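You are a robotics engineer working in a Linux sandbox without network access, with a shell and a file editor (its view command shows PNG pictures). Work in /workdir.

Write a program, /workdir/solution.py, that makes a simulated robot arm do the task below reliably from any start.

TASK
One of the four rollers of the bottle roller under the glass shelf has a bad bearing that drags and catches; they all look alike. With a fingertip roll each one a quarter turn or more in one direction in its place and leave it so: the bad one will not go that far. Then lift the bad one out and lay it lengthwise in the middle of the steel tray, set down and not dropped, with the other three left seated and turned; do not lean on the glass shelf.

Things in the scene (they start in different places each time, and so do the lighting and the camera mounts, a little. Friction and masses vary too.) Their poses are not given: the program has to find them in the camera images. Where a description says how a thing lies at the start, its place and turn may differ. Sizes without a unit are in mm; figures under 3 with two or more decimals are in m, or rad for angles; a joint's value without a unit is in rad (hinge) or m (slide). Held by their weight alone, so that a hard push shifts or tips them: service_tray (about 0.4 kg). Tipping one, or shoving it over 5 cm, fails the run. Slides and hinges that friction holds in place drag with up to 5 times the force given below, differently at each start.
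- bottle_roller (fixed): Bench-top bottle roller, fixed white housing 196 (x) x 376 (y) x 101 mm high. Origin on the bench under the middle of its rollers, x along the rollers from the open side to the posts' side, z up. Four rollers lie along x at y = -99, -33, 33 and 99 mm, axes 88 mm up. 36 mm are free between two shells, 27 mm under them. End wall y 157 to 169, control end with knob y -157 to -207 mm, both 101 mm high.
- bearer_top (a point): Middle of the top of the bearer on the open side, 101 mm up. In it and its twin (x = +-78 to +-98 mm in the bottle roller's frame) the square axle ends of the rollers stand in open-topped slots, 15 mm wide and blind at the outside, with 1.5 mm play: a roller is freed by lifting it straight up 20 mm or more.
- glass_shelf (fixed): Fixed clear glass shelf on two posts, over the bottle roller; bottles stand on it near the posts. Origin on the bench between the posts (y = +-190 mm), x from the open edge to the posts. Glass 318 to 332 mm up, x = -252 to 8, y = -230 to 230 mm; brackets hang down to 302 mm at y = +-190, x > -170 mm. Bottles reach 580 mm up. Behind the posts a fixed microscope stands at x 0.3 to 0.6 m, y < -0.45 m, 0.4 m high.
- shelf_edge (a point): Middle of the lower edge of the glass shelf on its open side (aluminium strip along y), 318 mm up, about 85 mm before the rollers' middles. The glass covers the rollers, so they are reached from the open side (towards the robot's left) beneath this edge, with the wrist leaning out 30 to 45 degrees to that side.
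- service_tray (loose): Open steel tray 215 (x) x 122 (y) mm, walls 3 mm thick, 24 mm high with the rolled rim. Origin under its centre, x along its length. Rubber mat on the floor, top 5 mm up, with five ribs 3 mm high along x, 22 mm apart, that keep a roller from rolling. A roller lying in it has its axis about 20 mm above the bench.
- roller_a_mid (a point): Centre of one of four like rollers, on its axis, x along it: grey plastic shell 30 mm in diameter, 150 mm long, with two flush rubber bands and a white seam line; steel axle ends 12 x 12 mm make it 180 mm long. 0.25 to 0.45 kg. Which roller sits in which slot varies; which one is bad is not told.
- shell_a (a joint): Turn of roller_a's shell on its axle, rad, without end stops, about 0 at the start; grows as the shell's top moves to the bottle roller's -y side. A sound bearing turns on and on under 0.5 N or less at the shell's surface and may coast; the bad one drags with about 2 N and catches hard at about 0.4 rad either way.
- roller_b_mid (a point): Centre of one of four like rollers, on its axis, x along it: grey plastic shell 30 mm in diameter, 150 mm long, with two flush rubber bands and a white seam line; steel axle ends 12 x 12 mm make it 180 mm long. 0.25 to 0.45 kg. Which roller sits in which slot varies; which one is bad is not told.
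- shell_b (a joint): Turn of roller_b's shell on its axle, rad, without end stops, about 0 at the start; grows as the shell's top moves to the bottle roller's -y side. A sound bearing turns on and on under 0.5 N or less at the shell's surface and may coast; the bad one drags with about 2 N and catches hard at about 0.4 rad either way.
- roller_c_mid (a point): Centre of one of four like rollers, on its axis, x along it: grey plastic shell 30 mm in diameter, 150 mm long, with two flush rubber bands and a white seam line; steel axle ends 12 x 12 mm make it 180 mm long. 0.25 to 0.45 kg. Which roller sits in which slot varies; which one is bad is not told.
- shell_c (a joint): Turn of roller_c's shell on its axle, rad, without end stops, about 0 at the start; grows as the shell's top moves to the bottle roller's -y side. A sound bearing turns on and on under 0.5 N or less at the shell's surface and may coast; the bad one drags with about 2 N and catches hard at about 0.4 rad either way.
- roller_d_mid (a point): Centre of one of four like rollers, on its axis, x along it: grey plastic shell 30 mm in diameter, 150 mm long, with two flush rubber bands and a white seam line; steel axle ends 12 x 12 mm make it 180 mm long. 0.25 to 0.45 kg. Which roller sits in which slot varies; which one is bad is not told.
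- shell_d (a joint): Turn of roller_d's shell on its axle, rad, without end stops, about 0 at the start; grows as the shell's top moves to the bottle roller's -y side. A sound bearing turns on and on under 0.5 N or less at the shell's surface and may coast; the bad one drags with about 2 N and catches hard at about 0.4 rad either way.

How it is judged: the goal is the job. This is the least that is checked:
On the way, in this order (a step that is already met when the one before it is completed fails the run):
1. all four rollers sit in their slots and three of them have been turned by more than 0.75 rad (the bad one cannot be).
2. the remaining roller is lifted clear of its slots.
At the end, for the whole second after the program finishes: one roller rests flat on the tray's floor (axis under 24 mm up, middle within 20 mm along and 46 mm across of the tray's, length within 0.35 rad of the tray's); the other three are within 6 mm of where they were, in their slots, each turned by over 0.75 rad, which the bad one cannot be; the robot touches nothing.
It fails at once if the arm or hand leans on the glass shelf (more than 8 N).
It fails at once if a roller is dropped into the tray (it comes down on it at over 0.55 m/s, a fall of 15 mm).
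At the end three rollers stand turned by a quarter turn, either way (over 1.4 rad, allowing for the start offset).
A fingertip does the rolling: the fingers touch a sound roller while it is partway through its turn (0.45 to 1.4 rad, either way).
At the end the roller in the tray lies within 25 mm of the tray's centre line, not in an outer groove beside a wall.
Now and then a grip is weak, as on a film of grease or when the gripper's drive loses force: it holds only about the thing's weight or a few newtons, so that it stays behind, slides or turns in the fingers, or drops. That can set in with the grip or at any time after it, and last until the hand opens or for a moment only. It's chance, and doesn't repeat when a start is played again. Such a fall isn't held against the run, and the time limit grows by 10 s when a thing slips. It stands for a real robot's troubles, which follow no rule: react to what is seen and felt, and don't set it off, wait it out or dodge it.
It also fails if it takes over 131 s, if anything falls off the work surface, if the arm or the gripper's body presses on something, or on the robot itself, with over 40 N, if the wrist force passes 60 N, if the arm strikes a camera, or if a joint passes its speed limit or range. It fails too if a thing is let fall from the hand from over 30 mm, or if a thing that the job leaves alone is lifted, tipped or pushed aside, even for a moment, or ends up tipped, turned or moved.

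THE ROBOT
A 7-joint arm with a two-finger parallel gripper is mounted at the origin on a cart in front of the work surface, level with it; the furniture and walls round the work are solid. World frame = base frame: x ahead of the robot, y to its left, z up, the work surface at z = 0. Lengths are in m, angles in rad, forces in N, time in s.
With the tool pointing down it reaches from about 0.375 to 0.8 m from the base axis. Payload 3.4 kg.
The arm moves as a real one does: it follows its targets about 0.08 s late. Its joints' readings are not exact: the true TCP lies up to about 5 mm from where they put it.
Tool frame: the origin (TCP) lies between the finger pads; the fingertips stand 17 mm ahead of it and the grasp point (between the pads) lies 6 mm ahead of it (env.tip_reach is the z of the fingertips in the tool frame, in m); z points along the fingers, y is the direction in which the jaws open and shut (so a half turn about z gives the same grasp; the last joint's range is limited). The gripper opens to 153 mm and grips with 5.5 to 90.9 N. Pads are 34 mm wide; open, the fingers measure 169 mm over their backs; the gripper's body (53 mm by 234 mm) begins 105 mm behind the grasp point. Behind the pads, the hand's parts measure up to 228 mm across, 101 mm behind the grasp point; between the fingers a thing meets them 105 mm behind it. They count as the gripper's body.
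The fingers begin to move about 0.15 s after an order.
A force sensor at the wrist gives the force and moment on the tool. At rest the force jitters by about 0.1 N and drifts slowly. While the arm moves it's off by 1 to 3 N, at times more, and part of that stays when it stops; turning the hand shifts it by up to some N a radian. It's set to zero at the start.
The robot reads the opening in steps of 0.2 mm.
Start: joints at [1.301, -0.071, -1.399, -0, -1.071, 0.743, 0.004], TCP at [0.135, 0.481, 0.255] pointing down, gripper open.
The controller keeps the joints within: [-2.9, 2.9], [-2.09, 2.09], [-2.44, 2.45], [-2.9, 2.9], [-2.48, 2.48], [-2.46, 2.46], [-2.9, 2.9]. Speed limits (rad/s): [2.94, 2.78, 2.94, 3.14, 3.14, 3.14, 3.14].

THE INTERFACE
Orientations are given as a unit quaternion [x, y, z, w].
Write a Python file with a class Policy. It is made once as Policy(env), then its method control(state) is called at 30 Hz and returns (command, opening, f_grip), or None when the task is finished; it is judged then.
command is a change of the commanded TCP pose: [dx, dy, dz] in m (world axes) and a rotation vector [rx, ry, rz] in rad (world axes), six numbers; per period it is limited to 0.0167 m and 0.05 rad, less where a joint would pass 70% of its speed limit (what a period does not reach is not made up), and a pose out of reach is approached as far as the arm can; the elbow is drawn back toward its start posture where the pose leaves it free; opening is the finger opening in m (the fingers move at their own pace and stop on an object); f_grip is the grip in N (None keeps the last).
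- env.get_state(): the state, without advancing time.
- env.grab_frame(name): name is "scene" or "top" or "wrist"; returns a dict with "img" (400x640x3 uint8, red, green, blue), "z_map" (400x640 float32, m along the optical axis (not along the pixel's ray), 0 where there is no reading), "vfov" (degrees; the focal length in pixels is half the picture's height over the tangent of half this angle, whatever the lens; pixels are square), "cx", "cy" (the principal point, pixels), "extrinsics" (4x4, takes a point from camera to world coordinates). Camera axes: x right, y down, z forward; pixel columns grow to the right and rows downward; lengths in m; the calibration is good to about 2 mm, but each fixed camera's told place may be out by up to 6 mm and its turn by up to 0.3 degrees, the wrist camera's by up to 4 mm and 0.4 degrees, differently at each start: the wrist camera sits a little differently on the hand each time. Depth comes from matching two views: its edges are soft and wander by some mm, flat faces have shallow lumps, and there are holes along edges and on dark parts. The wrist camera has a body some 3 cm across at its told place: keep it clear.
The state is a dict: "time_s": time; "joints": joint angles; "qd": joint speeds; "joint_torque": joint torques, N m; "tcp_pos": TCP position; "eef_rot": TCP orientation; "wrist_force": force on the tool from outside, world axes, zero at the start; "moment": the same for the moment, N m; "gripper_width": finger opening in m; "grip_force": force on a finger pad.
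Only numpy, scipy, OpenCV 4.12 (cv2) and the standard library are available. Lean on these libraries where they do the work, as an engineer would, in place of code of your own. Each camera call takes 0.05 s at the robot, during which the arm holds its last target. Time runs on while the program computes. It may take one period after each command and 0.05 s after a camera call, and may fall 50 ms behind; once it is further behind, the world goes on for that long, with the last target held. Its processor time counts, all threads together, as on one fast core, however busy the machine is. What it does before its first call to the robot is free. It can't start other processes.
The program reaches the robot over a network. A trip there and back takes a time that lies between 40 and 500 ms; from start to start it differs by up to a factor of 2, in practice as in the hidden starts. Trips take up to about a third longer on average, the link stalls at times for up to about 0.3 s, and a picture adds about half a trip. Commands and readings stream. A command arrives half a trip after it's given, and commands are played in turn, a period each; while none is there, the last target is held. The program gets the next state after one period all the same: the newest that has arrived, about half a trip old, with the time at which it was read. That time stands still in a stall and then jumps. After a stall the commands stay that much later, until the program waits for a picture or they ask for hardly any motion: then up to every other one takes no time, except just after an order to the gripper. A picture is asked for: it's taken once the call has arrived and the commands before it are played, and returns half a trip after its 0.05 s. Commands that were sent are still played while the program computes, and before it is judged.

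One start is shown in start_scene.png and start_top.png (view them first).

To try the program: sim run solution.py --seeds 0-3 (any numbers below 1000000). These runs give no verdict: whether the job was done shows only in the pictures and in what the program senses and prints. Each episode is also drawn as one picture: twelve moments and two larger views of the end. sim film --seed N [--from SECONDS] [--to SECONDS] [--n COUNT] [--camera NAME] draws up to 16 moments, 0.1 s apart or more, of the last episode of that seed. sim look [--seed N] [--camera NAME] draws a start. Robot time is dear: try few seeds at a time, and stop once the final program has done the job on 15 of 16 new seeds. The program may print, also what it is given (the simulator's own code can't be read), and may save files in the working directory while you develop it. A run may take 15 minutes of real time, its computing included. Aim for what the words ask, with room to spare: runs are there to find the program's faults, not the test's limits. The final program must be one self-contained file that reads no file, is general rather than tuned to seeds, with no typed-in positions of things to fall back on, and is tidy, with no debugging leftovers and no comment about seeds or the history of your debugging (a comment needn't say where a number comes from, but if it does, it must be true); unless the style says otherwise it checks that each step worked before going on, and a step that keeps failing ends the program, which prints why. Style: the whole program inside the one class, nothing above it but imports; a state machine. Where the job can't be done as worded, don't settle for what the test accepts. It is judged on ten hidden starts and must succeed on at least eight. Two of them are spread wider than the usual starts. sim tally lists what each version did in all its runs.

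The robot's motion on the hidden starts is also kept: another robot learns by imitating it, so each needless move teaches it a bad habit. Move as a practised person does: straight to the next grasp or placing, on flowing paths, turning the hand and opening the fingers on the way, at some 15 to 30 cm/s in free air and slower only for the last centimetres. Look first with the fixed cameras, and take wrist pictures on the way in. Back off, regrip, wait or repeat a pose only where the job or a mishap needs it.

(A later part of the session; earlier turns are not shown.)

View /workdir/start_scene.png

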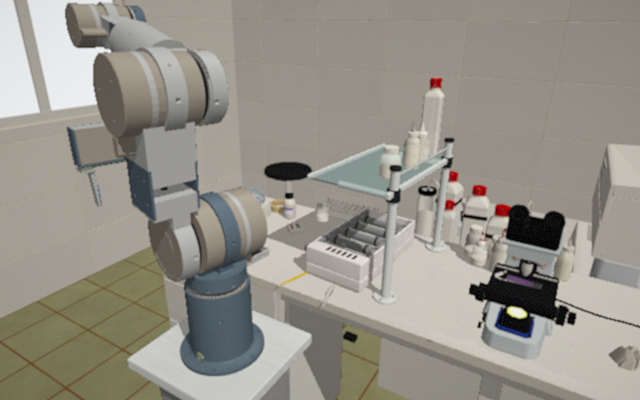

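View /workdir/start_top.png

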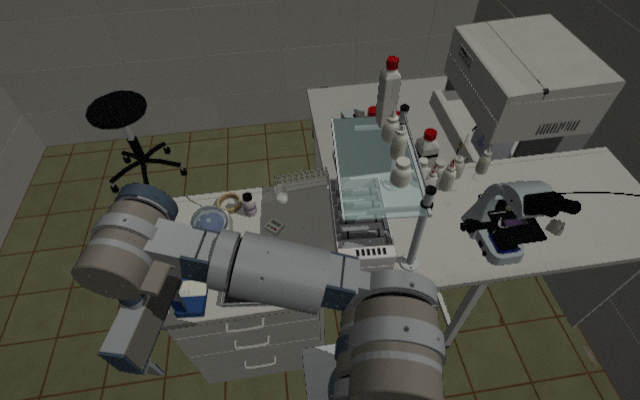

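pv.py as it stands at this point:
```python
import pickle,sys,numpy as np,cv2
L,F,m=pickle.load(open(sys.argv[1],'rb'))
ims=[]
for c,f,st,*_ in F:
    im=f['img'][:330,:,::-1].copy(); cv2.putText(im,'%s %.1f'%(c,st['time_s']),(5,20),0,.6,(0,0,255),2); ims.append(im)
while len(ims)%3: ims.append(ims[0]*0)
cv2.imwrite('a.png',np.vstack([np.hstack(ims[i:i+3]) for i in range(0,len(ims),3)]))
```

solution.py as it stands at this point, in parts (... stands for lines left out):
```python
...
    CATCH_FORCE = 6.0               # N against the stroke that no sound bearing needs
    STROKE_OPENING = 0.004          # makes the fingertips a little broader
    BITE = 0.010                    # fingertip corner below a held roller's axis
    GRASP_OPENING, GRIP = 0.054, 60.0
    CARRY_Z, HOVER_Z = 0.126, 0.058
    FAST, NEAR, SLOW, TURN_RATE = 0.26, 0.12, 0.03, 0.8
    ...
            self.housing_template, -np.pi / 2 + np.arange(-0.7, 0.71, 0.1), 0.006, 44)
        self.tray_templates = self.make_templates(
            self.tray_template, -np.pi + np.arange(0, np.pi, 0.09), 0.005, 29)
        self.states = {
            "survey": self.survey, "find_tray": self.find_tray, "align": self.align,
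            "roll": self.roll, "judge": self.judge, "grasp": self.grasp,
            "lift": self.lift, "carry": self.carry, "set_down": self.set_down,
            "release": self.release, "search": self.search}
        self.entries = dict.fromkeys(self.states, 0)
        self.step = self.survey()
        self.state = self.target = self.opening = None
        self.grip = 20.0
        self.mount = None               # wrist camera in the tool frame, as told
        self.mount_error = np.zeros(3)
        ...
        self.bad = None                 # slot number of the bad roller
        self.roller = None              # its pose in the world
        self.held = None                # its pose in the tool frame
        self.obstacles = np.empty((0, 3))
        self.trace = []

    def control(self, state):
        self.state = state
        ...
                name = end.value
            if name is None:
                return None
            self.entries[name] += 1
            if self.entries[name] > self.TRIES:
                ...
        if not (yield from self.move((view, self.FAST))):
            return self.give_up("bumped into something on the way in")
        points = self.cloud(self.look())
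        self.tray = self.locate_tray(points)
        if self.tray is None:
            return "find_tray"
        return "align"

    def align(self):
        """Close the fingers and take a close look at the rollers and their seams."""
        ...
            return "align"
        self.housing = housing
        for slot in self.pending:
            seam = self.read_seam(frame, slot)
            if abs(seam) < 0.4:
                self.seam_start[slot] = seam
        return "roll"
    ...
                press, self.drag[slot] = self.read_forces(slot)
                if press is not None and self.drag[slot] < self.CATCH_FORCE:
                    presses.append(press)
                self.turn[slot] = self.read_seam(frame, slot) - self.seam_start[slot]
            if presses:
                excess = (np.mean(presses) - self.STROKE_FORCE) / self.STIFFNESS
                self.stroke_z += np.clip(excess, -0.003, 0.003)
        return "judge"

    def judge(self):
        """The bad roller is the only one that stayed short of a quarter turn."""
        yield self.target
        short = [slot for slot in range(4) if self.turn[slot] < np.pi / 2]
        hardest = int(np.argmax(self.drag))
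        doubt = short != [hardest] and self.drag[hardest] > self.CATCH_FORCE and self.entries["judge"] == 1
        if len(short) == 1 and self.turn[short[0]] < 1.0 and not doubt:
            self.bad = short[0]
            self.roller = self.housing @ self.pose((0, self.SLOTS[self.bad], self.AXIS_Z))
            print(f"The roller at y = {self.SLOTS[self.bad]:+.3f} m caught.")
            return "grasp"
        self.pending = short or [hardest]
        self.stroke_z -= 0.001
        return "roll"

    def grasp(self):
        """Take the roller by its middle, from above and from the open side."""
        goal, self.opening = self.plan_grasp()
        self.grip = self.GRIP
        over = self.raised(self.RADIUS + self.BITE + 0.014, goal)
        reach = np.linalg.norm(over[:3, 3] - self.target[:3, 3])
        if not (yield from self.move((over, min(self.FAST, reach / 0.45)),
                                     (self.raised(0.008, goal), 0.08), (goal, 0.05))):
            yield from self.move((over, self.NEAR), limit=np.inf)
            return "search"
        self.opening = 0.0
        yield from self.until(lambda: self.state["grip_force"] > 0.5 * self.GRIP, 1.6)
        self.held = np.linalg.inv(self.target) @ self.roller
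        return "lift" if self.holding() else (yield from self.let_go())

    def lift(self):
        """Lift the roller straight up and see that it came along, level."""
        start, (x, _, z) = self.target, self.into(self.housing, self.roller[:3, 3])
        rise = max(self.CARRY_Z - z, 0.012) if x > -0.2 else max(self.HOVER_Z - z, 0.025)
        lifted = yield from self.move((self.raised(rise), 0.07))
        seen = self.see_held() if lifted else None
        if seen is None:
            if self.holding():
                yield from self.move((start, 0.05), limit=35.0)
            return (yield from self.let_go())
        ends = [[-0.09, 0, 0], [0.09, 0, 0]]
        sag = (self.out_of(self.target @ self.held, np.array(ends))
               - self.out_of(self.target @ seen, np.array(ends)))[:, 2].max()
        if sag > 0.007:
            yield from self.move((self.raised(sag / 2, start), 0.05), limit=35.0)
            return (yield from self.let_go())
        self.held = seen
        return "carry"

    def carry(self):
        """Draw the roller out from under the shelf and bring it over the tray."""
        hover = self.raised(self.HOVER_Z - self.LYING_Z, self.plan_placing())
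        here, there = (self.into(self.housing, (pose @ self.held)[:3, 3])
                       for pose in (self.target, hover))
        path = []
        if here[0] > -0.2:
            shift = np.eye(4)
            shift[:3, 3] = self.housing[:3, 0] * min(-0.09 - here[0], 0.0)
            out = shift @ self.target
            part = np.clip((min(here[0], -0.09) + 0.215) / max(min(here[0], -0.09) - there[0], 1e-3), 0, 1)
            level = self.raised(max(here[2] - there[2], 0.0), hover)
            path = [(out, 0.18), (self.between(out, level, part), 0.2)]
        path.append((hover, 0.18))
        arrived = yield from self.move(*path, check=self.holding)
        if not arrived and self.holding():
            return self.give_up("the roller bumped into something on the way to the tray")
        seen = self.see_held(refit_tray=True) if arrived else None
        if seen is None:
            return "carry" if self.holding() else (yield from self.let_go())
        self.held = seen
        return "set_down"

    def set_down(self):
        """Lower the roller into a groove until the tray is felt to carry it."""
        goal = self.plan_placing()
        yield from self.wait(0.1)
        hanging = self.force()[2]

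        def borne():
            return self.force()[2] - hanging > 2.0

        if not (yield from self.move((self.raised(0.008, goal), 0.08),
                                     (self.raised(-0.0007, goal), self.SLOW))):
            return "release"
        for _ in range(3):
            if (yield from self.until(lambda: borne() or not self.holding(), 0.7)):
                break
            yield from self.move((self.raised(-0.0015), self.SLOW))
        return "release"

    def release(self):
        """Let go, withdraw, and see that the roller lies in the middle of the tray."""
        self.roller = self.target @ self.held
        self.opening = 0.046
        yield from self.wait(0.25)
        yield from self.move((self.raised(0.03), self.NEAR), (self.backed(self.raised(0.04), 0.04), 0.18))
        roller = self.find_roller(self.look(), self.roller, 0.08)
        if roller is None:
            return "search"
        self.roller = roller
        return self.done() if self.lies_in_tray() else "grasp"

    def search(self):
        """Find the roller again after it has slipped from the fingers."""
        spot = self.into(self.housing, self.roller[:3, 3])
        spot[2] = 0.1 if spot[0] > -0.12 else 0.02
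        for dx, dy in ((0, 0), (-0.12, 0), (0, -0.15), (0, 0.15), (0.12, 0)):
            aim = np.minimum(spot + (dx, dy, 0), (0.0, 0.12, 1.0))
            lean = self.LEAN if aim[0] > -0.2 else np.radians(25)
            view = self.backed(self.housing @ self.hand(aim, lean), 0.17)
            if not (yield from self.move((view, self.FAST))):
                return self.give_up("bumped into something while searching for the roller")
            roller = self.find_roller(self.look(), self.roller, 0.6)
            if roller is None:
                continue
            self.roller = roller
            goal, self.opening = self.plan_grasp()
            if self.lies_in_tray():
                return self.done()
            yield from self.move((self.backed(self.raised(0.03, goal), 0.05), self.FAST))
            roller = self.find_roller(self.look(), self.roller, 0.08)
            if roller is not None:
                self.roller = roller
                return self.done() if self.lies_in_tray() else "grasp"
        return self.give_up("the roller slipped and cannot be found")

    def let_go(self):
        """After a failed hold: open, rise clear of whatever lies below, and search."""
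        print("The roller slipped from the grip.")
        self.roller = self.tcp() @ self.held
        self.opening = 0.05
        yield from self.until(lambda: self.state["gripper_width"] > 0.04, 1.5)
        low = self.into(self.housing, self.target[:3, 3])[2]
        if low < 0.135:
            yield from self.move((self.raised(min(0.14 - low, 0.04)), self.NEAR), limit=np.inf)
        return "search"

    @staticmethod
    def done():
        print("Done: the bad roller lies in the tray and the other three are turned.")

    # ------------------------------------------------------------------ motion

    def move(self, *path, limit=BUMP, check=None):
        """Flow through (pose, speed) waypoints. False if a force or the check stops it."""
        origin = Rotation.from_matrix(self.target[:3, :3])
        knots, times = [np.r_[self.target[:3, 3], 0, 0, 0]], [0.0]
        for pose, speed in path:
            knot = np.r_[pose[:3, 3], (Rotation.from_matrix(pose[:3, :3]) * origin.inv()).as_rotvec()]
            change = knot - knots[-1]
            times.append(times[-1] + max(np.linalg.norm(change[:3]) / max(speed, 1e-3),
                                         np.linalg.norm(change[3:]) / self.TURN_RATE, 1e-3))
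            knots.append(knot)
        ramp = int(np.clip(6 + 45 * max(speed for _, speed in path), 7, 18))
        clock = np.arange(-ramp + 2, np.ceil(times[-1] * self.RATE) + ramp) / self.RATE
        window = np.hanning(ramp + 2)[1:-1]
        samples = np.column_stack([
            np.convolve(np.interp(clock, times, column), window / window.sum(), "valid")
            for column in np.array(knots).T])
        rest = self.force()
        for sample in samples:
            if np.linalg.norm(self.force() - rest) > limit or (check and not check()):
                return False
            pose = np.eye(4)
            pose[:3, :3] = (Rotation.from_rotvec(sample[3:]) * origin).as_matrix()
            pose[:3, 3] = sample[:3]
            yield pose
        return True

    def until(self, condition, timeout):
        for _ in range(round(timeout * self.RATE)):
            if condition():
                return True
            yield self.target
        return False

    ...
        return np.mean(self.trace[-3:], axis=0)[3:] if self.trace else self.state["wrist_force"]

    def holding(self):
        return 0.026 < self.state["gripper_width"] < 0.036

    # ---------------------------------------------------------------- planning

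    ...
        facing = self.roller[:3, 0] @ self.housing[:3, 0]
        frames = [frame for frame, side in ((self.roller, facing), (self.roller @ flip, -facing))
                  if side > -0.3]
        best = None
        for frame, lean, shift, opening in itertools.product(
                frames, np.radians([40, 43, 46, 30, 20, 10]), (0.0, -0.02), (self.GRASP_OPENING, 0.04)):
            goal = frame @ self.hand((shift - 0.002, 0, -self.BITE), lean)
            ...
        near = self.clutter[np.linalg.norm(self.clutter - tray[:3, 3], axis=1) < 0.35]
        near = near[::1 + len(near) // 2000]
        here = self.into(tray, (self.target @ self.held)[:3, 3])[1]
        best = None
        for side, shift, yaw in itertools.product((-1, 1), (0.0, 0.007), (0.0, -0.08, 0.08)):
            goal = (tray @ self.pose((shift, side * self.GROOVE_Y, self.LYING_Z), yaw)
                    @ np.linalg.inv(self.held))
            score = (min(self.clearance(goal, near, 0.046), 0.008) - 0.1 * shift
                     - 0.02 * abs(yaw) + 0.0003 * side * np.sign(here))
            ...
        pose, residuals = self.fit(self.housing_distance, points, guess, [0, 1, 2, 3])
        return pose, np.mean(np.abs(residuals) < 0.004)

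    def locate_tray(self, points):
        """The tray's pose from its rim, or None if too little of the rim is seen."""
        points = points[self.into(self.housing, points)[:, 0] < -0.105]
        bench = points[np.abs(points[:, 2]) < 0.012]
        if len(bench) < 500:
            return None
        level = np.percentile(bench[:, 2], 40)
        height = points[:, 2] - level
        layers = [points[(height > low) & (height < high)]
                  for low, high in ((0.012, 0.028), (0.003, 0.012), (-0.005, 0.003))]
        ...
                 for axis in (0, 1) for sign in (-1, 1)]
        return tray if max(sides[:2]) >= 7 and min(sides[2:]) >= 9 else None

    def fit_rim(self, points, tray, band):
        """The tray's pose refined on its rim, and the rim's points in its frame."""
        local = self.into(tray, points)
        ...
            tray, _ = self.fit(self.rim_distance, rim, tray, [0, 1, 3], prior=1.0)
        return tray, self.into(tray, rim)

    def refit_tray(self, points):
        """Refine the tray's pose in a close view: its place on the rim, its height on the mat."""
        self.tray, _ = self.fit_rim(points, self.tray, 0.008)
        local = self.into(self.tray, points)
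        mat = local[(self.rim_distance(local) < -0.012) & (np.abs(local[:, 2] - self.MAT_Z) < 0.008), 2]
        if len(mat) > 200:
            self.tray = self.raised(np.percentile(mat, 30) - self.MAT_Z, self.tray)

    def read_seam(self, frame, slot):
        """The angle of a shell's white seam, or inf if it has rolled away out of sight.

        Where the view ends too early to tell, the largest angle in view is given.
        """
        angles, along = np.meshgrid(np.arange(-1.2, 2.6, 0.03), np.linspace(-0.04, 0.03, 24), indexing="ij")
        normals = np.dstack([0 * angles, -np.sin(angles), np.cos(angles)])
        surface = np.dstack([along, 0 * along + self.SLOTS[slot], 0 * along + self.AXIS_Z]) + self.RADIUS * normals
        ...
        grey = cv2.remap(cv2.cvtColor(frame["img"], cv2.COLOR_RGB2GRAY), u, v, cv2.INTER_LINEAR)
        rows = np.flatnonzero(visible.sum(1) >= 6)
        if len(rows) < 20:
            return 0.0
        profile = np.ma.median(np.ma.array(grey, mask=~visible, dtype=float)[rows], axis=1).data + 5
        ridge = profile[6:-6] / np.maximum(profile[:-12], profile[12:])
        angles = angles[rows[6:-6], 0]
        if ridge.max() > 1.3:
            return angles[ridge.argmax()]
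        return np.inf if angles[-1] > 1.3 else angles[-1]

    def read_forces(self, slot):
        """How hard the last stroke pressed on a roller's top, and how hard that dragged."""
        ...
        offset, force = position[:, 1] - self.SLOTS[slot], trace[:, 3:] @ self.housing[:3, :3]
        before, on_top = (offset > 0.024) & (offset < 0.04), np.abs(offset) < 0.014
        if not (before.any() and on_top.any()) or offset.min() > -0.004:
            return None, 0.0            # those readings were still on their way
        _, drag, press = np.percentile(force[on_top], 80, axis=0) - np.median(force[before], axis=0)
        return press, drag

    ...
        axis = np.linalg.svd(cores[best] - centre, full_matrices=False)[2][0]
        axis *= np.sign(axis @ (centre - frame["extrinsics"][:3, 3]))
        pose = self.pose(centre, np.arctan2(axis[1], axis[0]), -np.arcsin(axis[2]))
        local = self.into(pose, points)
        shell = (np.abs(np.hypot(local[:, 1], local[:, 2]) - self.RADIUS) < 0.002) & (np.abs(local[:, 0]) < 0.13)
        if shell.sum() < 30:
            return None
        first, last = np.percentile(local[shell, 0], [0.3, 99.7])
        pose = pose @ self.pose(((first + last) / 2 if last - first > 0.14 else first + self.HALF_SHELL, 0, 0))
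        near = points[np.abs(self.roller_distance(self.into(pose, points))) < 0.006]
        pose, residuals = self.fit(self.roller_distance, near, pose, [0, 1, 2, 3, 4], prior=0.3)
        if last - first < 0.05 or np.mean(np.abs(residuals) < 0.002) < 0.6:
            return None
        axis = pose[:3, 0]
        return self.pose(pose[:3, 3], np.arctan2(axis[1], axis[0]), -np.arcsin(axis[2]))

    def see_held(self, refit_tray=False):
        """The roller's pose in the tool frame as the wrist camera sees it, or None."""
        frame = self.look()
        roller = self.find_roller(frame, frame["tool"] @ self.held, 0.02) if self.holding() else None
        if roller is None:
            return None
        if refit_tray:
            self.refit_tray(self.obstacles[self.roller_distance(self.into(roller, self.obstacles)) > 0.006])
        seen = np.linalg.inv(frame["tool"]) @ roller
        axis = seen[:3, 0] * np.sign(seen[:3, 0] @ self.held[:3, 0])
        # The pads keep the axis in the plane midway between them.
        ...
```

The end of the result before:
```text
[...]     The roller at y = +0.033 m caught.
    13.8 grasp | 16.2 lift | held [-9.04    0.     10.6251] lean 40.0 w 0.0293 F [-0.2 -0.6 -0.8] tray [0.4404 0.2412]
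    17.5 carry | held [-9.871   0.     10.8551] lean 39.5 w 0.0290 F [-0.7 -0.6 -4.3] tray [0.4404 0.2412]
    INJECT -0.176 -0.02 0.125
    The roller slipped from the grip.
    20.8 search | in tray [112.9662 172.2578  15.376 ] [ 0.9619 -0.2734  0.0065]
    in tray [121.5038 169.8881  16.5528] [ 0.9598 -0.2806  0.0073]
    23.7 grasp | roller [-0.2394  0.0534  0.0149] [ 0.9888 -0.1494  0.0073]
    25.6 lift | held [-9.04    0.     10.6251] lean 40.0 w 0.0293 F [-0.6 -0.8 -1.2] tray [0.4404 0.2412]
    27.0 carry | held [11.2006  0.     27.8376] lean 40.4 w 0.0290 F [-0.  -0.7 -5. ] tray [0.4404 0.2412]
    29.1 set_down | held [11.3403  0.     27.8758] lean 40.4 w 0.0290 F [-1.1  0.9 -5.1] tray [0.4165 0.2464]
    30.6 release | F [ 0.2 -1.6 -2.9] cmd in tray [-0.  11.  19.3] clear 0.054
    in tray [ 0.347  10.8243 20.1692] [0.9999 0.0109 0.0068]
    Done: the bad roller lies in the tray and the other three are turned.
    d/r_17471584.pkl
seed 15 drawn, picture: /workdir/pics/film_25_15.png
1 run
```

```bash
cd /workdir; python3 pv.py d/r_17273698.pkl; python3 -c "
import cv2;cv2.imwrite('a13.png',cv2.imread('a.png')[330:])"; python3 pv.py d/r_17471584.pkl;python3 -c "
import cv2;cv2.imwrite('a15.png',cv2.imread('a.png')[330:])"; python3 pv.py d/r_17364290.pkl;python3 -c "
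import cv2;cv2.imwrite('a14.png',cv2.imread('a.png')[330:])"
```

View /workdir/a13.png

View /workdir/a15.png

View /workdir/a14.png

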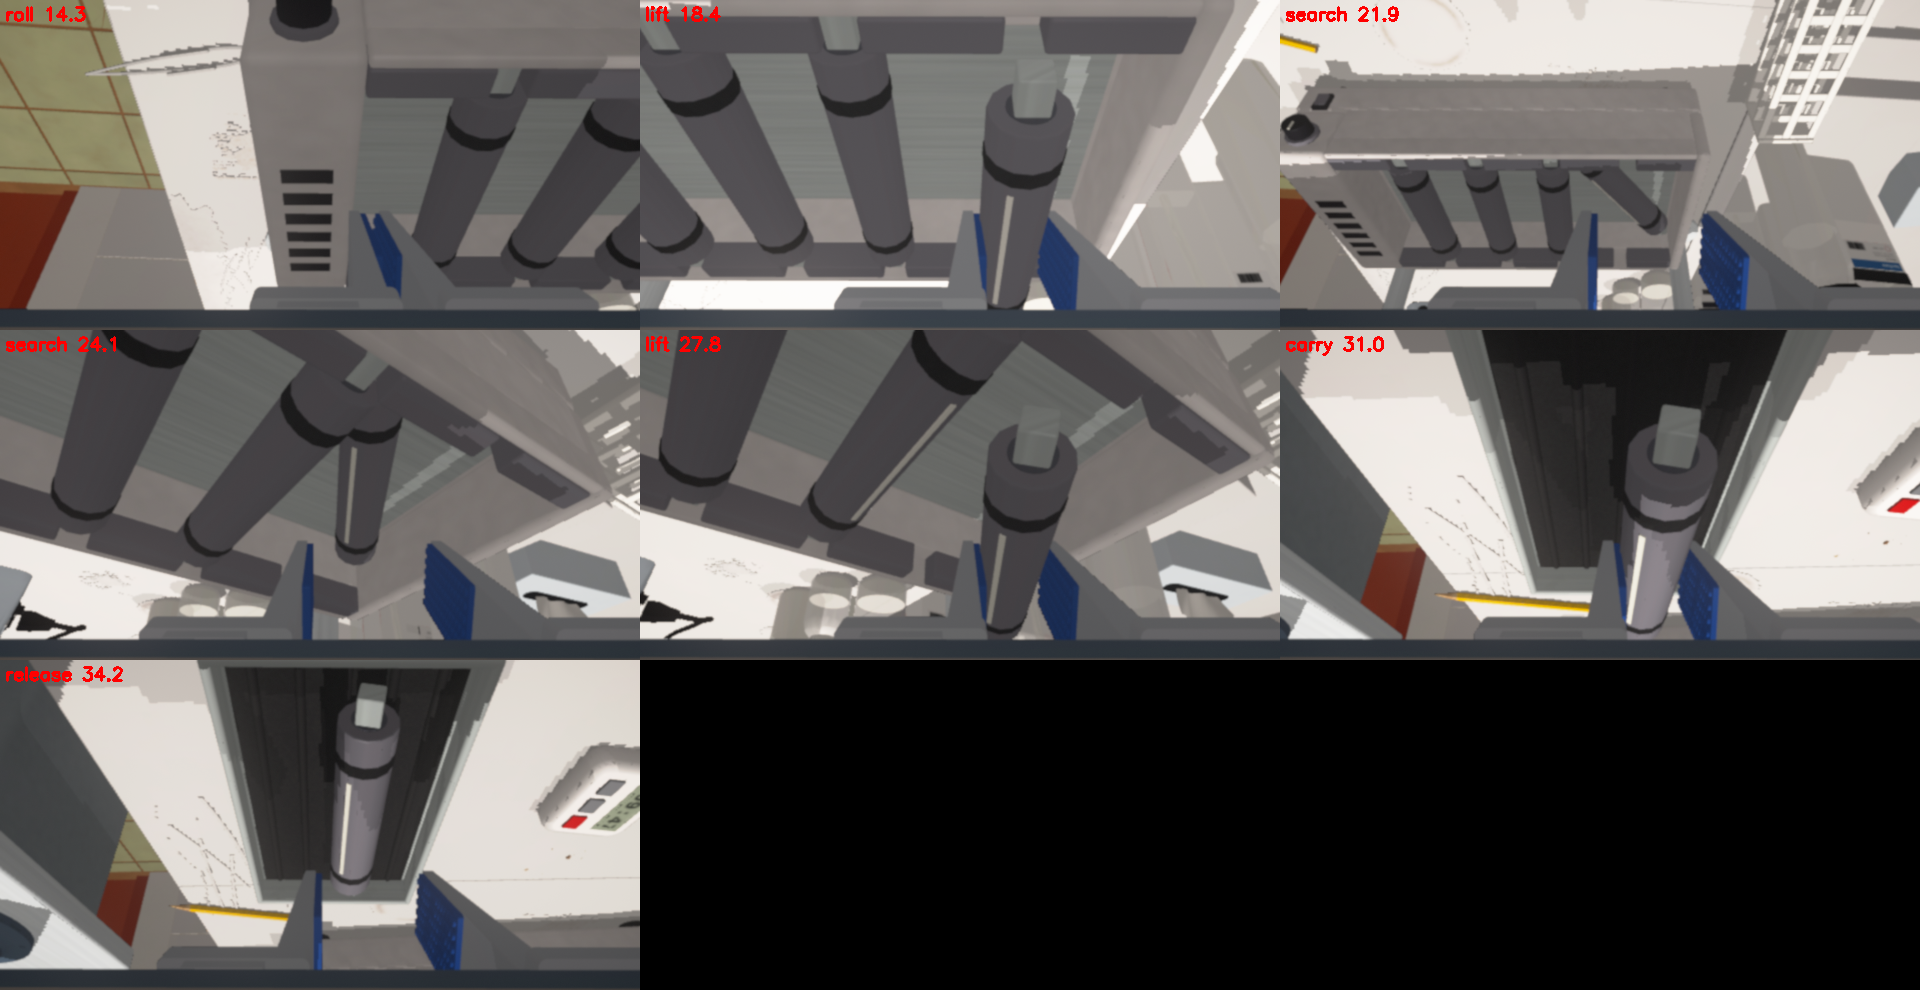

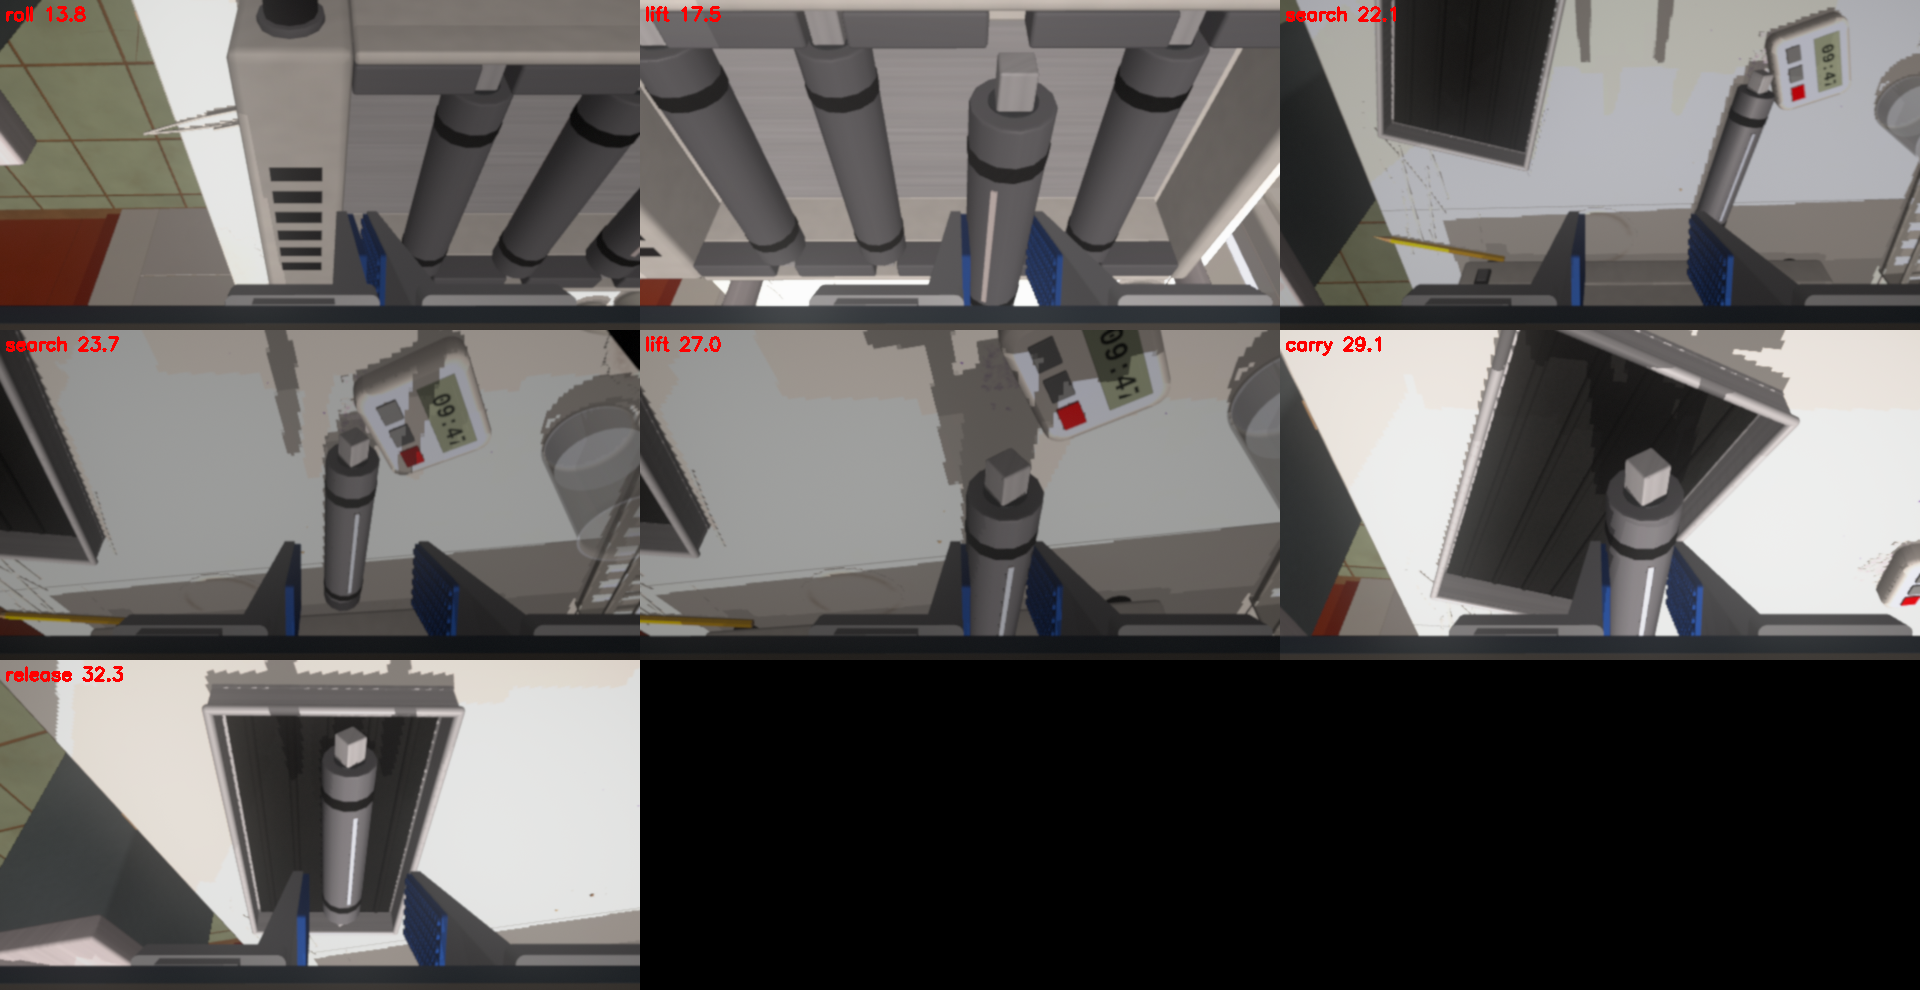

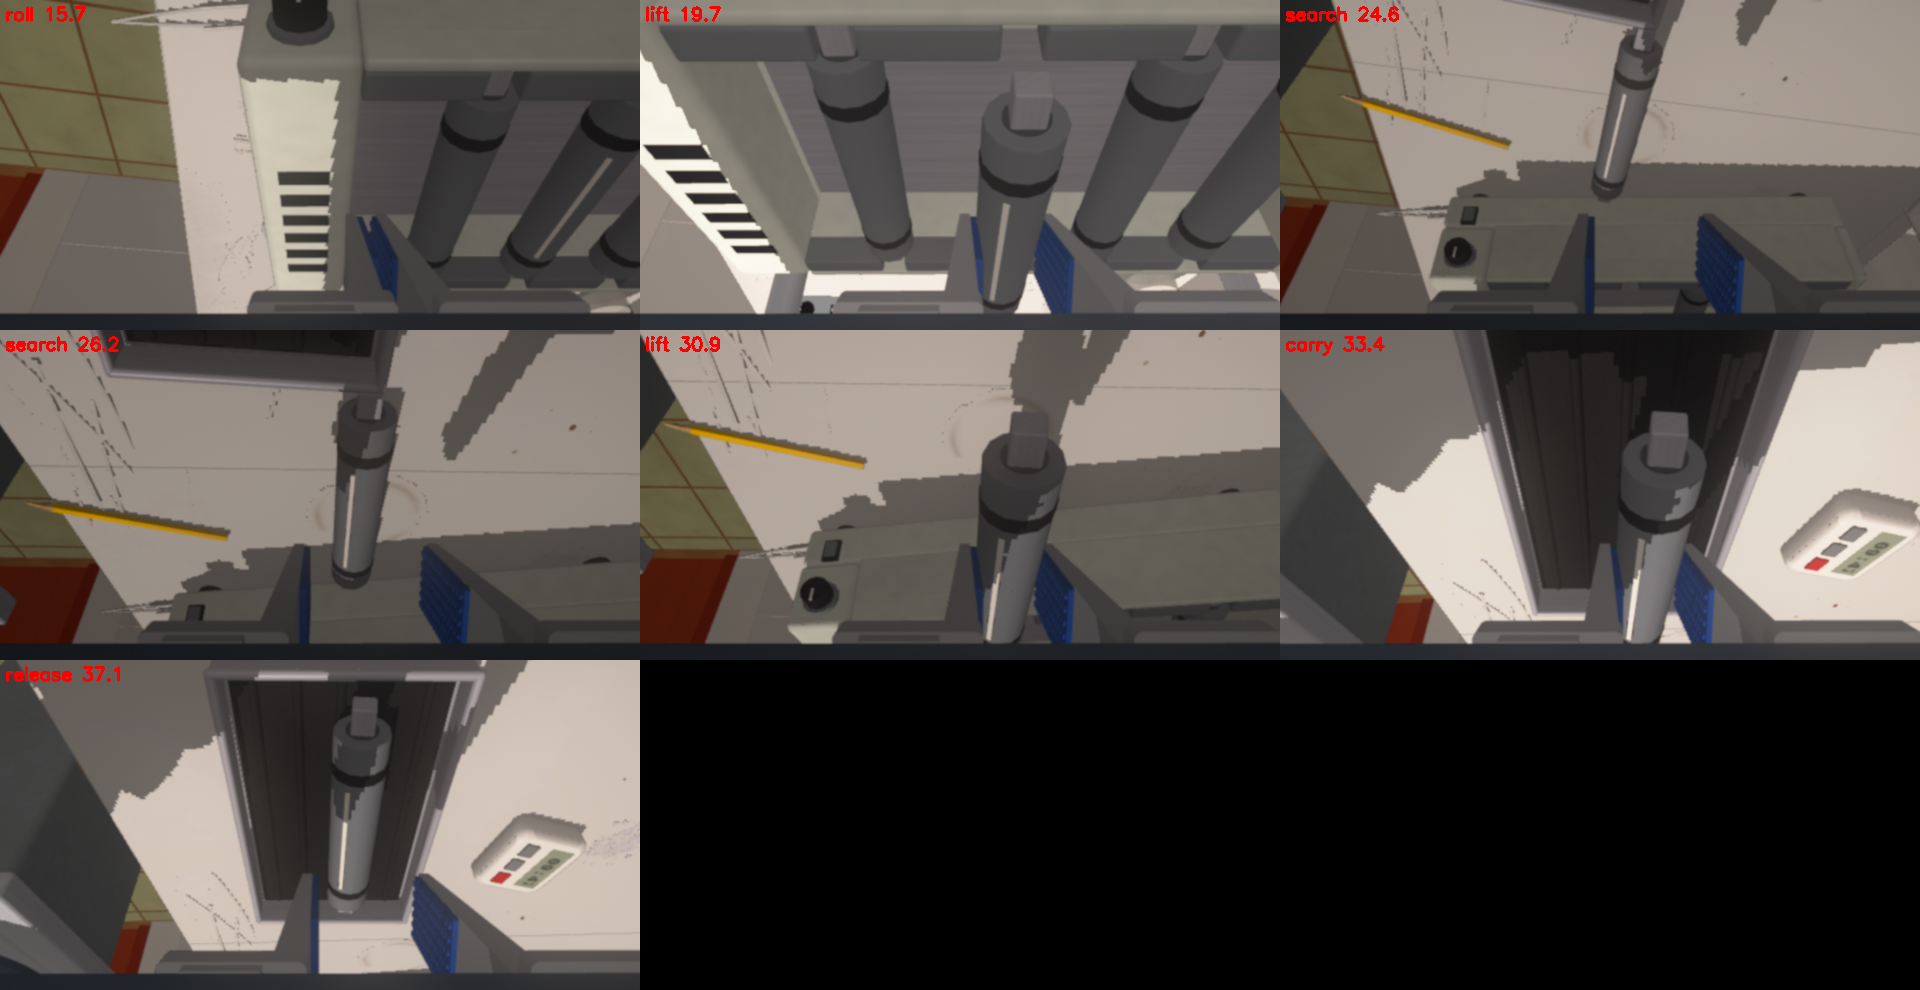

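```bash
cd /workdir; python3 - <<'E'
s=open('solution.py').read()
def R(a,b):
    global s
    assert s.count(a)==1,a
    s=s.replace(a,b)
def B(a,z,b):
    global s
    i=s.index(a); j=s.index(z,i); s=s[:i]+b+s[j:]
B('        self.states = {','        self.entries','''        self.states = {state.__name__: state for state in (
            self.survey, self.find_tray, self.align, self.roll, self.judge, self.reach,
            self.grasp, self.lift, self.carry, self.set_down, self.release,
            self.let_go, self.search, self.recheck)}
''')
R('''        self.obstacles = np.empty((0, 3))
        self.trace = []
''','''        self.slipped = False            # it fell, and may have moved the tray
        self.disturbed = False          # it may also have turned the sound rollers
        self.obstacles = np.empty((0, 3))
        self.trace = []                 # TCP positions and forces
''')
B('    def judge(','    # ------------------------------------------------------------------ motion','''    def judge(self):
        """The bad roller is the only one that stayed short of a quarter turn."""
        yield self.target
        short = [slot for slot in range(4) if self.turn[slot] < np.pi / 2 and slot != self.bad]
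        if self.bad is not None:
            self.pending = short
            return "roll" if short else self.done()
        hardest = int(np.argmax(self.drag))
        doubt = short != [hardest] and self.drag[hardest] > self.CATCH_FORCE
        if len(short) == 1 and self.turn[short[0]] < 1.0 and not (doubt and self.entries["judge"] == 1):
            self.bad = short[0]
            self.roller = self.housing @ self.pose((0, self.SLOTS[self.bad], self.AXIS_Z))
            print(f"The roller at y = {self.SLOTS[self.bad]:+.3f} m caught.")
            return "reach"
        self.pending = short or [hardest]
        self.stroke_z -= 0.001
        return "roll"

    def reach(self):
        """Bring the open fingers down round the roller's middle."""
        goal, self.opening = self.plan_grasp()
        self.held = np.linalg.inv(goal) @ self.roller
        over = self.raised(self.RADIUS + self.BITE + 0.014, goal)
        way = np.linalg.norm(over[:3, 3] - self.target[:3, 3])
        speed = min(self.FAST, way / 0.45)      # the fingers need this long to open
        if (yield from self.move((over, speed), (self.raised(0.008, goal), 0.08), (goal, 0.05))):
            return "grasp"
        yield from self.move((over, self.NEAR), limit=np.inf)
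        return "search"

    def grasp(self):
        """Close the fingers and feel that they grip the roller."""
        self.opening, self.grip = 0.0, self.GRIP
        firm = yield from self.until(lambda: self.state["grip_force"] > self.GRIP / 2, 1.3)
        if not self.holding():
            return "let_go"
        if firm:
            return "lift"
        print("The grip is weak.")
        self.opening = 0.042
        yield from self.until(lambda: self.state["gripper_width"] > 0.038, 1.5)
        return "grasp"

    def lift(self):
        """Lift the roller straight up and see that it came along, level."""
        start, (x, _, z) = self.target, self.into(self.housing, self.roller[:3, 3])
        rise = max(self.CARRY_Z - z, 0.012) if x > -0.21 else max(self.HOVER_Z - z, 0.025)
        seen = self.see_held() if (yield from self.move((self.raised(rise), 0.07))) else None
        if not self.holding():
            return "let_go"
        sag = 0.003
        if seen is not None:
            axle = np.array([(-0.09, 0, 0), (0.09, 0, 0)])
            sags = (self.out_of(self.target @ self.held, axle) - self.out_of(self.target @ seen, axle))[:, 2]
            if sags.max() < 0.008:
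                self.held = seen
                return "carry"
            sag = sags.mean()
        yield from self.move((self.raised(sag, start), self.SLOW), limit=15.0)
        return "let_go"

    def carry(self):
        """Draw the roller out from under the shelf and bring it over the tray."""
        hover = self.raised(self.HOVER_Z - self.LYING_Z, self.plan_placing())
        here, there = (self.into(self.housing, (pose @ self.held)[:3, 3]) for pose in (self.target, hover))
        path = [(hover, 0.18)]
        if here[0] > -0.21:             # stay level until the far end is past the housing
            x = min(here[0], -0.09)
            out = self.pose(self.housing[:3, 0] * (x - here[0])) @ self.target
            part = min((x + 0.215) / max(x - there[0], 1e-3), 1.0)
            level = self.raised(max(here[2] - there[2], 0.0), hover)
            path = [(out, 0.18), (self.between(out, level, part), 0.2)] + path
        arrived = yield from self.move(*path, check=self.holding)
        seen = self.see_held(over_tray=True) if arrived else None
        if not self.holding():
            return "let_go"
        if not arrived:
            yield from self.move((self.raised(0.008, self.tcp()), self.NEAR), limit=np.inf)
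        if seen is None:
            return "carry"
        self.held = seen
        return "set_down"

    def set_down(self):
        """Lower the roller into a groove until the tray is felt to carry it."""
        goal = self.plan_placing()
        yield from self.wait(0.1)
        hanging = self.force()[2]

        def landed():
            return self.force()[2] - hanging > 2.0 or not self.holding()

        free = yield from self.move((self.raised(0.028, goal), 0.08), (self.raised(0.008, goal), 0.08),
                                    (self.raised(-0.0007, goal), self.SLOW))
        for _ in range(4):
            if not free or (yield from self.until(landed, 0.7)):
                break
            free = yield from self.move((self.raised(-0.0015), self.SLOW))
        self.slipped |= not self.holding()
        return "release"

    def release(self):
        """Open, withdraw, and see that the roller lies in the middle of the tray."""
        self.roller = self.target @ self.held
        self.opening = 0.046
        yield from self.wait(0.25)
        yield from self.move((self.raised(0.03), self.NEAR), (self.backed(self.raised(0.04), 0.04), 0.18),
                             limit=np.inf)
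        return self.after_sighting() if self.sight_roller(0.08) else "search"

    def let_go(self):
        """After a failed hold: open, rise clear, and look whether the roller lies just below."""
        print("The roller slipped in the grip.")
        self.slipped = True
        self.roller = expected = self.tcp() @ self.held
        self.opening = 0.05
        yield from self.until(lambda: self.state["gripper_width"] > 0.04, 1.5)
        height = self.into(self.housing, self.target[:3, 3])[2]
        if height < 0.135:
            yield from self.move((self.raised(min(0.14 - height, 0.04)), self.NEAR), limit=np.inf)
        if self.sight_roller(0.06) and np.linalg.norm((self.roller - expected)[:2, 3]) < 0.015:
            return self.after_sighting()
        return "search"

    def search(self):
        """Find the fallen roller from further back, then look at it closely."""
        spot = self.into(self.housing, self.roller[:3, 3])
        spot[2] = 0.1 if spot[0] > -0.12 else 0.02
        for dx, dy in ((0, 0), (-0.12, 0), (0, -0.15), (0, 0.15), (0.12, 0)):
            aim = np.clip(spot + (dx, dy, 0), (-0.5, -0.2, 0.0), (0.0, 0.12, 0.1))
            if aim[0] > -0.12:
                aim[2] = 0.1
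            lean = self.LEAN if aim[0] > -0.2 else np.radians(25)
            if not (yield from self.move((self.backed(self.housing @ self.hand(aim, lean), 0.17), self.FAST))):
                return self.give_up("bumped into something while searching for the roller")
            if not self.sight_roller(0.6):
                continue
            goal, self.opening = self.plan_grasp()
            if not (yield from self.move((self.backed(self.raised(0.03, goal), 0.05), self.FAST))):
                return self.give_up("bumped into something on the way to the fallen roller")
            if self.sight_roller(0.08):
                return self.after_sighting()
        return self.give_up("the roller fell and cannot be found")

    def recheck(self):
        """The bad roller fell among the sound ones: roll on any whose seam shows again."""
        self.disturbed = False
        self.opening, self.grip = self.STROKE_OPENING, self.LIGHT_GRIP
        path = [(self.raised(0.06), self.FAST)]
        for y in (0.1, -0.1):
            path.append((self.housing @ self.hand((-0.095, y, 0.155), self.LEAN), self.FAST))
            if not (yield from self.move(*path)):
                return self.give_up("bumped into something on the way back to the rollers")
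            path, frame = [], self.look()
            for slot in range(4):
                seam, _ = self.read_seam(frame, slot)
                if seam is not None and abs(seam) < 1.7:
                    self.turn[slot] = 0.0
        return "judge"

    def after_sighting(self):
        """The state that follows from where the loose roller was seen."""
        place = self.into(self.housing, self.roller[:3, 3])
        seated = np.linalg.norm(place - (0, self.SLOTS[self.bad], self.AXIS_Z)) < 0.006
        self.disturbed |= place[0] > -0.15 and not seated
        if not self.lies_in_tray():
            return "reach"
        return "recheck" if self.disturbed else self.done()

    @staticmethod
    def done():
        print("Done: the bad roller lies in the tray and the other three are turned.")

''')
R("GRASP_OPENING, GRIP = 0.054, 60.0","GRASP_OPENING, GRIP, LIGHT_GRIP = 0.054, 60.0, 20.0")
R("self.grip = 20.0","self.grip = self.LIGHT_GRIP")
R('''            seam = self.read_seam(frame, slot)
            if abs(seam) < 0.4:''','''            seam, _ = self.read_seam(frame, slot)
            if seam is not None and abs(seam) < 0.4:''')
R('''                self.turn[slot] = self.read_seam(frame, slot) - self.seam_start[slot]
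''','''                seam, seen_to = self.read_seam(frame, slot)
                if seam is not None:
                    self.turn[slot] = seam - self.seam_start[slot]
                elif seen_to > 1.3:
                    self.turn[slot] = np.inf    # the seam has rolled away under the shell
''')
B('''        """The angle of a shell's white seam, or inf''','        angles, along','''        """The angle of a shell's white seam (None if unseen), and the largest angle in view."""
''')
R("np.arange(-1.2, 2.6, 0.03)","np.arange(-2.0, 2.6, 0.03)")
R("            return 0.0\n        profile","            return None, 0.0\n        profile")
R('''        if ridge.max() > 1.3:
            return angles[ridge.argmax()]
        return np.inf if angles[-1] > 1.3 else angles[-1]
''','''        return (angles[ridge.argmax()] if ridge.max() > 1.3 else None), angles[-1]
''')
# placing: keep the lean usable
R('''        best = None
        for side, shift''','''        lean = np.arctan2(self.held[2, 0], self.held[0, 0])
        pitch = lean - np.clip(lean, 0.0, np.radians(60))   # a roller swung far lands end first
        best = None
        for side, shift''')
R("self.LYING_Z), yaw)\n","self.LYING_Z), yaw, pitch)\n")
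B('    def locate_tray(','    def fit_rim','''    def locate_tray(self, points, level, centre):
        """The tray's pose from its rim, or None if too little of the rim is seen."""
        points = points[self.into(self.housing, points)[:, 0] < -0.105]
        height = points[:, 2] - level
        layers = [points[(height > low) & (height < high)]
                  for low, high in ((0.012, 0.028), (0.003, 0.012), (-0.005, 0.003))]
        tray = self.raised(level, self.match(layers, self.tray_templates, centre, 0.36))
        tray, rim = self.fit_rim(points, tray, 0.014)
        seen = [len(np.unique(np.round(rim[sign * rim[:, axis] > self.RIM[axis] - 0.005, 1 - axis], 2)))
                for axis in (0, 1) for sign in (-1, 1)]     # cm of each end and each side
        return tray if max(seen[:2]) >= 7 and min(seen[2:]) >= 8 else None

''')
R('''        self.tray = self.locate_tray(points)
        if self.tray is None:
            return "find_tray"
        return "align"
''','''        bench = points[np.abs(points[:, 2]) < 0.012]
        if len(bench) > 500:
            self.tray = self.locate_tray(points, np.percentile(bench[:, 2], 40), np.median(bench[:, :2], axis=0))
        return "find_tray" if self.tray is None else "align"
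''')
R('''    def refit_tray(self, points):
        """Refine the tray's pose in a close view: its place on the rim, its height on the mat."""
        self.tray, _ = self.fit_rim(points, self.tray, 0.008)
''','''    def refit_tray(self, roller):
        """Refine the tray's pose in the last picture: its place on the rim, its height on the mat."""
        points = self.obstacles[self.roller_distance(self.into(roller, self.obstacles)) > 0.006]
        moved = self.locate_tray(points, self.tray[2, 3], self.tray[:2, 3]) if self.slipped else None
        self.tray = self.fit_rim(points, self.tray, 0.008)[0] if moved is None else moved
''')
R("if len(mat) > 200:","if len(mat) > 1000:")
B('        local = self.into(pose, points)\n        shell =','        pose = pose @ self.pose(((first','''        local = self.into(pose, cores)
        counts, edges = np.histogram(local[np.hypot(local[:, 1], local[:, 2]) < 0.003, 0],
                                     np.arange(-0.15, 0.15, 0.005))
        filled = np.flatnonzero(counts > 0.2 * np.sort(counts)[-8])
        if len(filled) < 10:
            return None
        runs = np.split(filled, np.flatnonzero(np.diff(filled) > 4) + 1)
        shell = max(runs, key=len)
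        first, last = edges[shell[0]], edges[shell[-1] + 1]
        # If part of the shell is hidden, it is measured from the end towards the camera.
''')
R('''        near = points[np.abs(self.roller_distance(self.into(pose, points))) < 0.006]
        pose, residuals = self.fit(self.roller_distance, near, pose, [0, 1, 2, 3, 4], prior=0.3)
        if last - first < 0.05 or np.mean''','''        for band in (0.008, 0.004):
            near = points[np.abs(self.roller_distance(self.into(pose, points))) < band]
            pose, residuals = self.fit(self.roller_distance, near, pose, [0, 1, 2, 3, 4], prior=0.3)
        if np.mean''')
R('''    def see_held(self, refit_tray=False):''','''    def sight_roller(self, reach):
        """Update the loose roller's pose, and the tray's, from a picture. False if it is not seen."""
        roller = self.find_roller(self.look(), self.roller, reach)
        if roller is not None:
            self.roller = roller
            self.refit_tray(roller)
        return roller is not None

    def see_held(self, over_tray=False):''')
B("        if refit_tray:","        seen = np.linalg","""        if over_tray:
            self.refit_tray(roller)
""")
open('solution.py','w').write(s)
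d=open('dbg.txt').read().replace("k=='grasp' and","k=='reach' and")
open('dbg.txt','w').write(d)
E
cat > off2.py <<'E'
import pickle,sys,numpy as np,cv2,glob,time
np.set_printoptions(precision=1,suppress=True,linewidth=200)
from solution import Policy
class E: tip_reach=.017
s=Policy(E)
for fn in sorted(glob.glob('d/r_*')):
    L,F,s.mount=pickle.load(open(fn,'rb')); print(fn,end=' ')
    for c,f,st,H,T,held,bad in F:
        s.state=st; s.housing=H; s.bad=bad; s.tray=T; s.slipped=True
        if c in('lift','carry','release','search') and held is not None:
            r=s.find_roller(f,f['tool']@held,.02 if c in('lift','carry') else .6)
            if r is None: print(c,None,end=' '); continue
            if c in('lift','carry'): print(c,(np.linalg.inv(f['tool'])@r)[:3,3]*1e3,end=' ')
            if c=='search': print(c,s.into(H,r[:3,3])*1e3,end=' ')
            if c!='lift':
                s.refit_tray(r); print('T',s.into(T,s.tray[:3,3])*1e3,end=' ')
            if c=='release': print(c,s.into(s.tray,r[:3,3])*1e3,end=' ')
    print()
E
python3 off2.py
```

```text
d/r_16554557.pkl lift [-9.3  0.5 11.6] carry [-9.4  0.3 11.7] T [-1.5  0.9  1.4] T [-0.1 -0.4  1.4] release [  0.9 -10.8  19.8] 
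d/r_16556928.pkl lift [-8.9  0.3 11.1] carry [-8.9  0.3 11.2] T [-0.5  1.4  1.5] T [ 0.2 -0.2  1.6] release [ 0.2 10.7 19.9] 
d/r_16756123.pkl lift [-9.4  0.5 11.4] carry [-9.3  0.5 11.4] T [-1.8  1.2  1.8] T [ 1.1 -0.2  0. ] release [-0.9 10.7 19.9] 
d/r_16756606.pkl lift [-8.5  0.2 10.7] carry [-8.5  0.2 10.7] T [-1.3  0.3  1. ] T [-0.2 -0.  -0. ] release [ 0.1 11.  19.8] 
d/r_16895053.pkl lift [-8.8  0.3 11.6] carry [-8.8  0.3 11.7] T [-1.2  0.5  0.8] T [ 0.1 -0.4  0. ] release [-0.2 11.3 19.8] 
d/r_16901424.pkl lift [-9.2  0.6 11.6] carry [-9.2  0.4 11.6] T [-2.1  0.1  0.6] T [ 1.1 -0.2  0.1] release [-1.  10.5 19.8] 
d/r_16912103.pkl lift [-9.1  0.5 11.3] carry [-9.   0.4 11.4] T [-1.7  0.7  1. ] T [ 1.  -0.3  0.1] release [-1.1 10.7 19.8] 
d/r_16937065.pkl lift [-9.5  0.4 10.7] carry [-9.5  0.4 10.7] T [-2.1 -0.3  0.5] T [ 1.  -0.2  0.1] release [-0.9 10.8 19.9] 
d/r_16990014.pkl lift [-9.1  0.1 11.4] carry [-9.1  0.1 11.5] T [-1.8 -0.   0.6] T [ 0.7 -0.   0. ] release [-0.7 11.3 19.9] 
d/r_16997090.pkl lift [-8.5  0.4 11.5] carry [-8.4  0.3 11.5] T [-0.7 -0.1  1.5] T [ 0.6 -0.4 -0.1] release [-0.9 11.2 19.7] 
d/r_17004223.pkl lift [-9.4  0.7 11.7] carry [-9.3  0.6 11.7] T [-0.6  1.   1.4] T [ 0.1 -0.3  0. ] release [  0.  -10.8  19.9] 
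d/r_17024529.pkl lift [-9.5  0.  10.7] carry [-9.4  0.1 10.8] T [-0.9 -1.3  0.5] T [-0.  -0.1  0.1] release [ 0.  11.4 19.9] 
d/r_17183336.pkl lift [-34.9   1.8  40.2] search [ 0.7 96.8 88. ] T [0. 0. 0.] search [ 0.4 97.9 88.1] T [0. 0. 0.] lift [-9.4  0.7 10.5] carry [-9.3  0.7 10.6] T [-0.4  1.8  1. ] T [ 0.2 -0.1  0.1] release [-0.2 10.5 19.8] 
d/r_17273698.pkl lift [-8.5  0.2 10. ] search [  9.3 105.9  59.4] T [0. 0. 0.] search [  0.3 100.6  60.9] T [0. 0. 0.] lift [-8.7  0.2 10.9] carry [-8.6  0.4 11. ] T [-0.3 -0.4  2.2] T [-0.3 -0.2 -0.3] release [ 0.3 11.1 19.9] 
d/r_17364290.pkl lift [-9.   0.3 11.4] search [-190.5  -41.9   14.4] T [-1.1 -1.3  0. ] search [-196.7  -40.6   14.5] T [-2.   1.7  0. ] lift [-3.4  0.3 15.3] carry [-3.4  0.3 15.3] T [-2.4  1.1  1.9] T [-0.3 -0.4 -0.1] release [-15.7  10.8  19.9] 
d/r_17471584.pkl lift [-9.9  0.4 10.9] search [-211.5   49.5   14. ] T [ -5.4 -23.6   0. ] search [-219.3   50.4   15. ] T [-1.6 -5.6 -3.5] lift [11.2  0.1 27.8] carry [11.3  0.  27.9] T [ -7.9 -23.4   0.8] T [ 0.2 -0.5  0.1] release [-15.4  11.   19.9]
```

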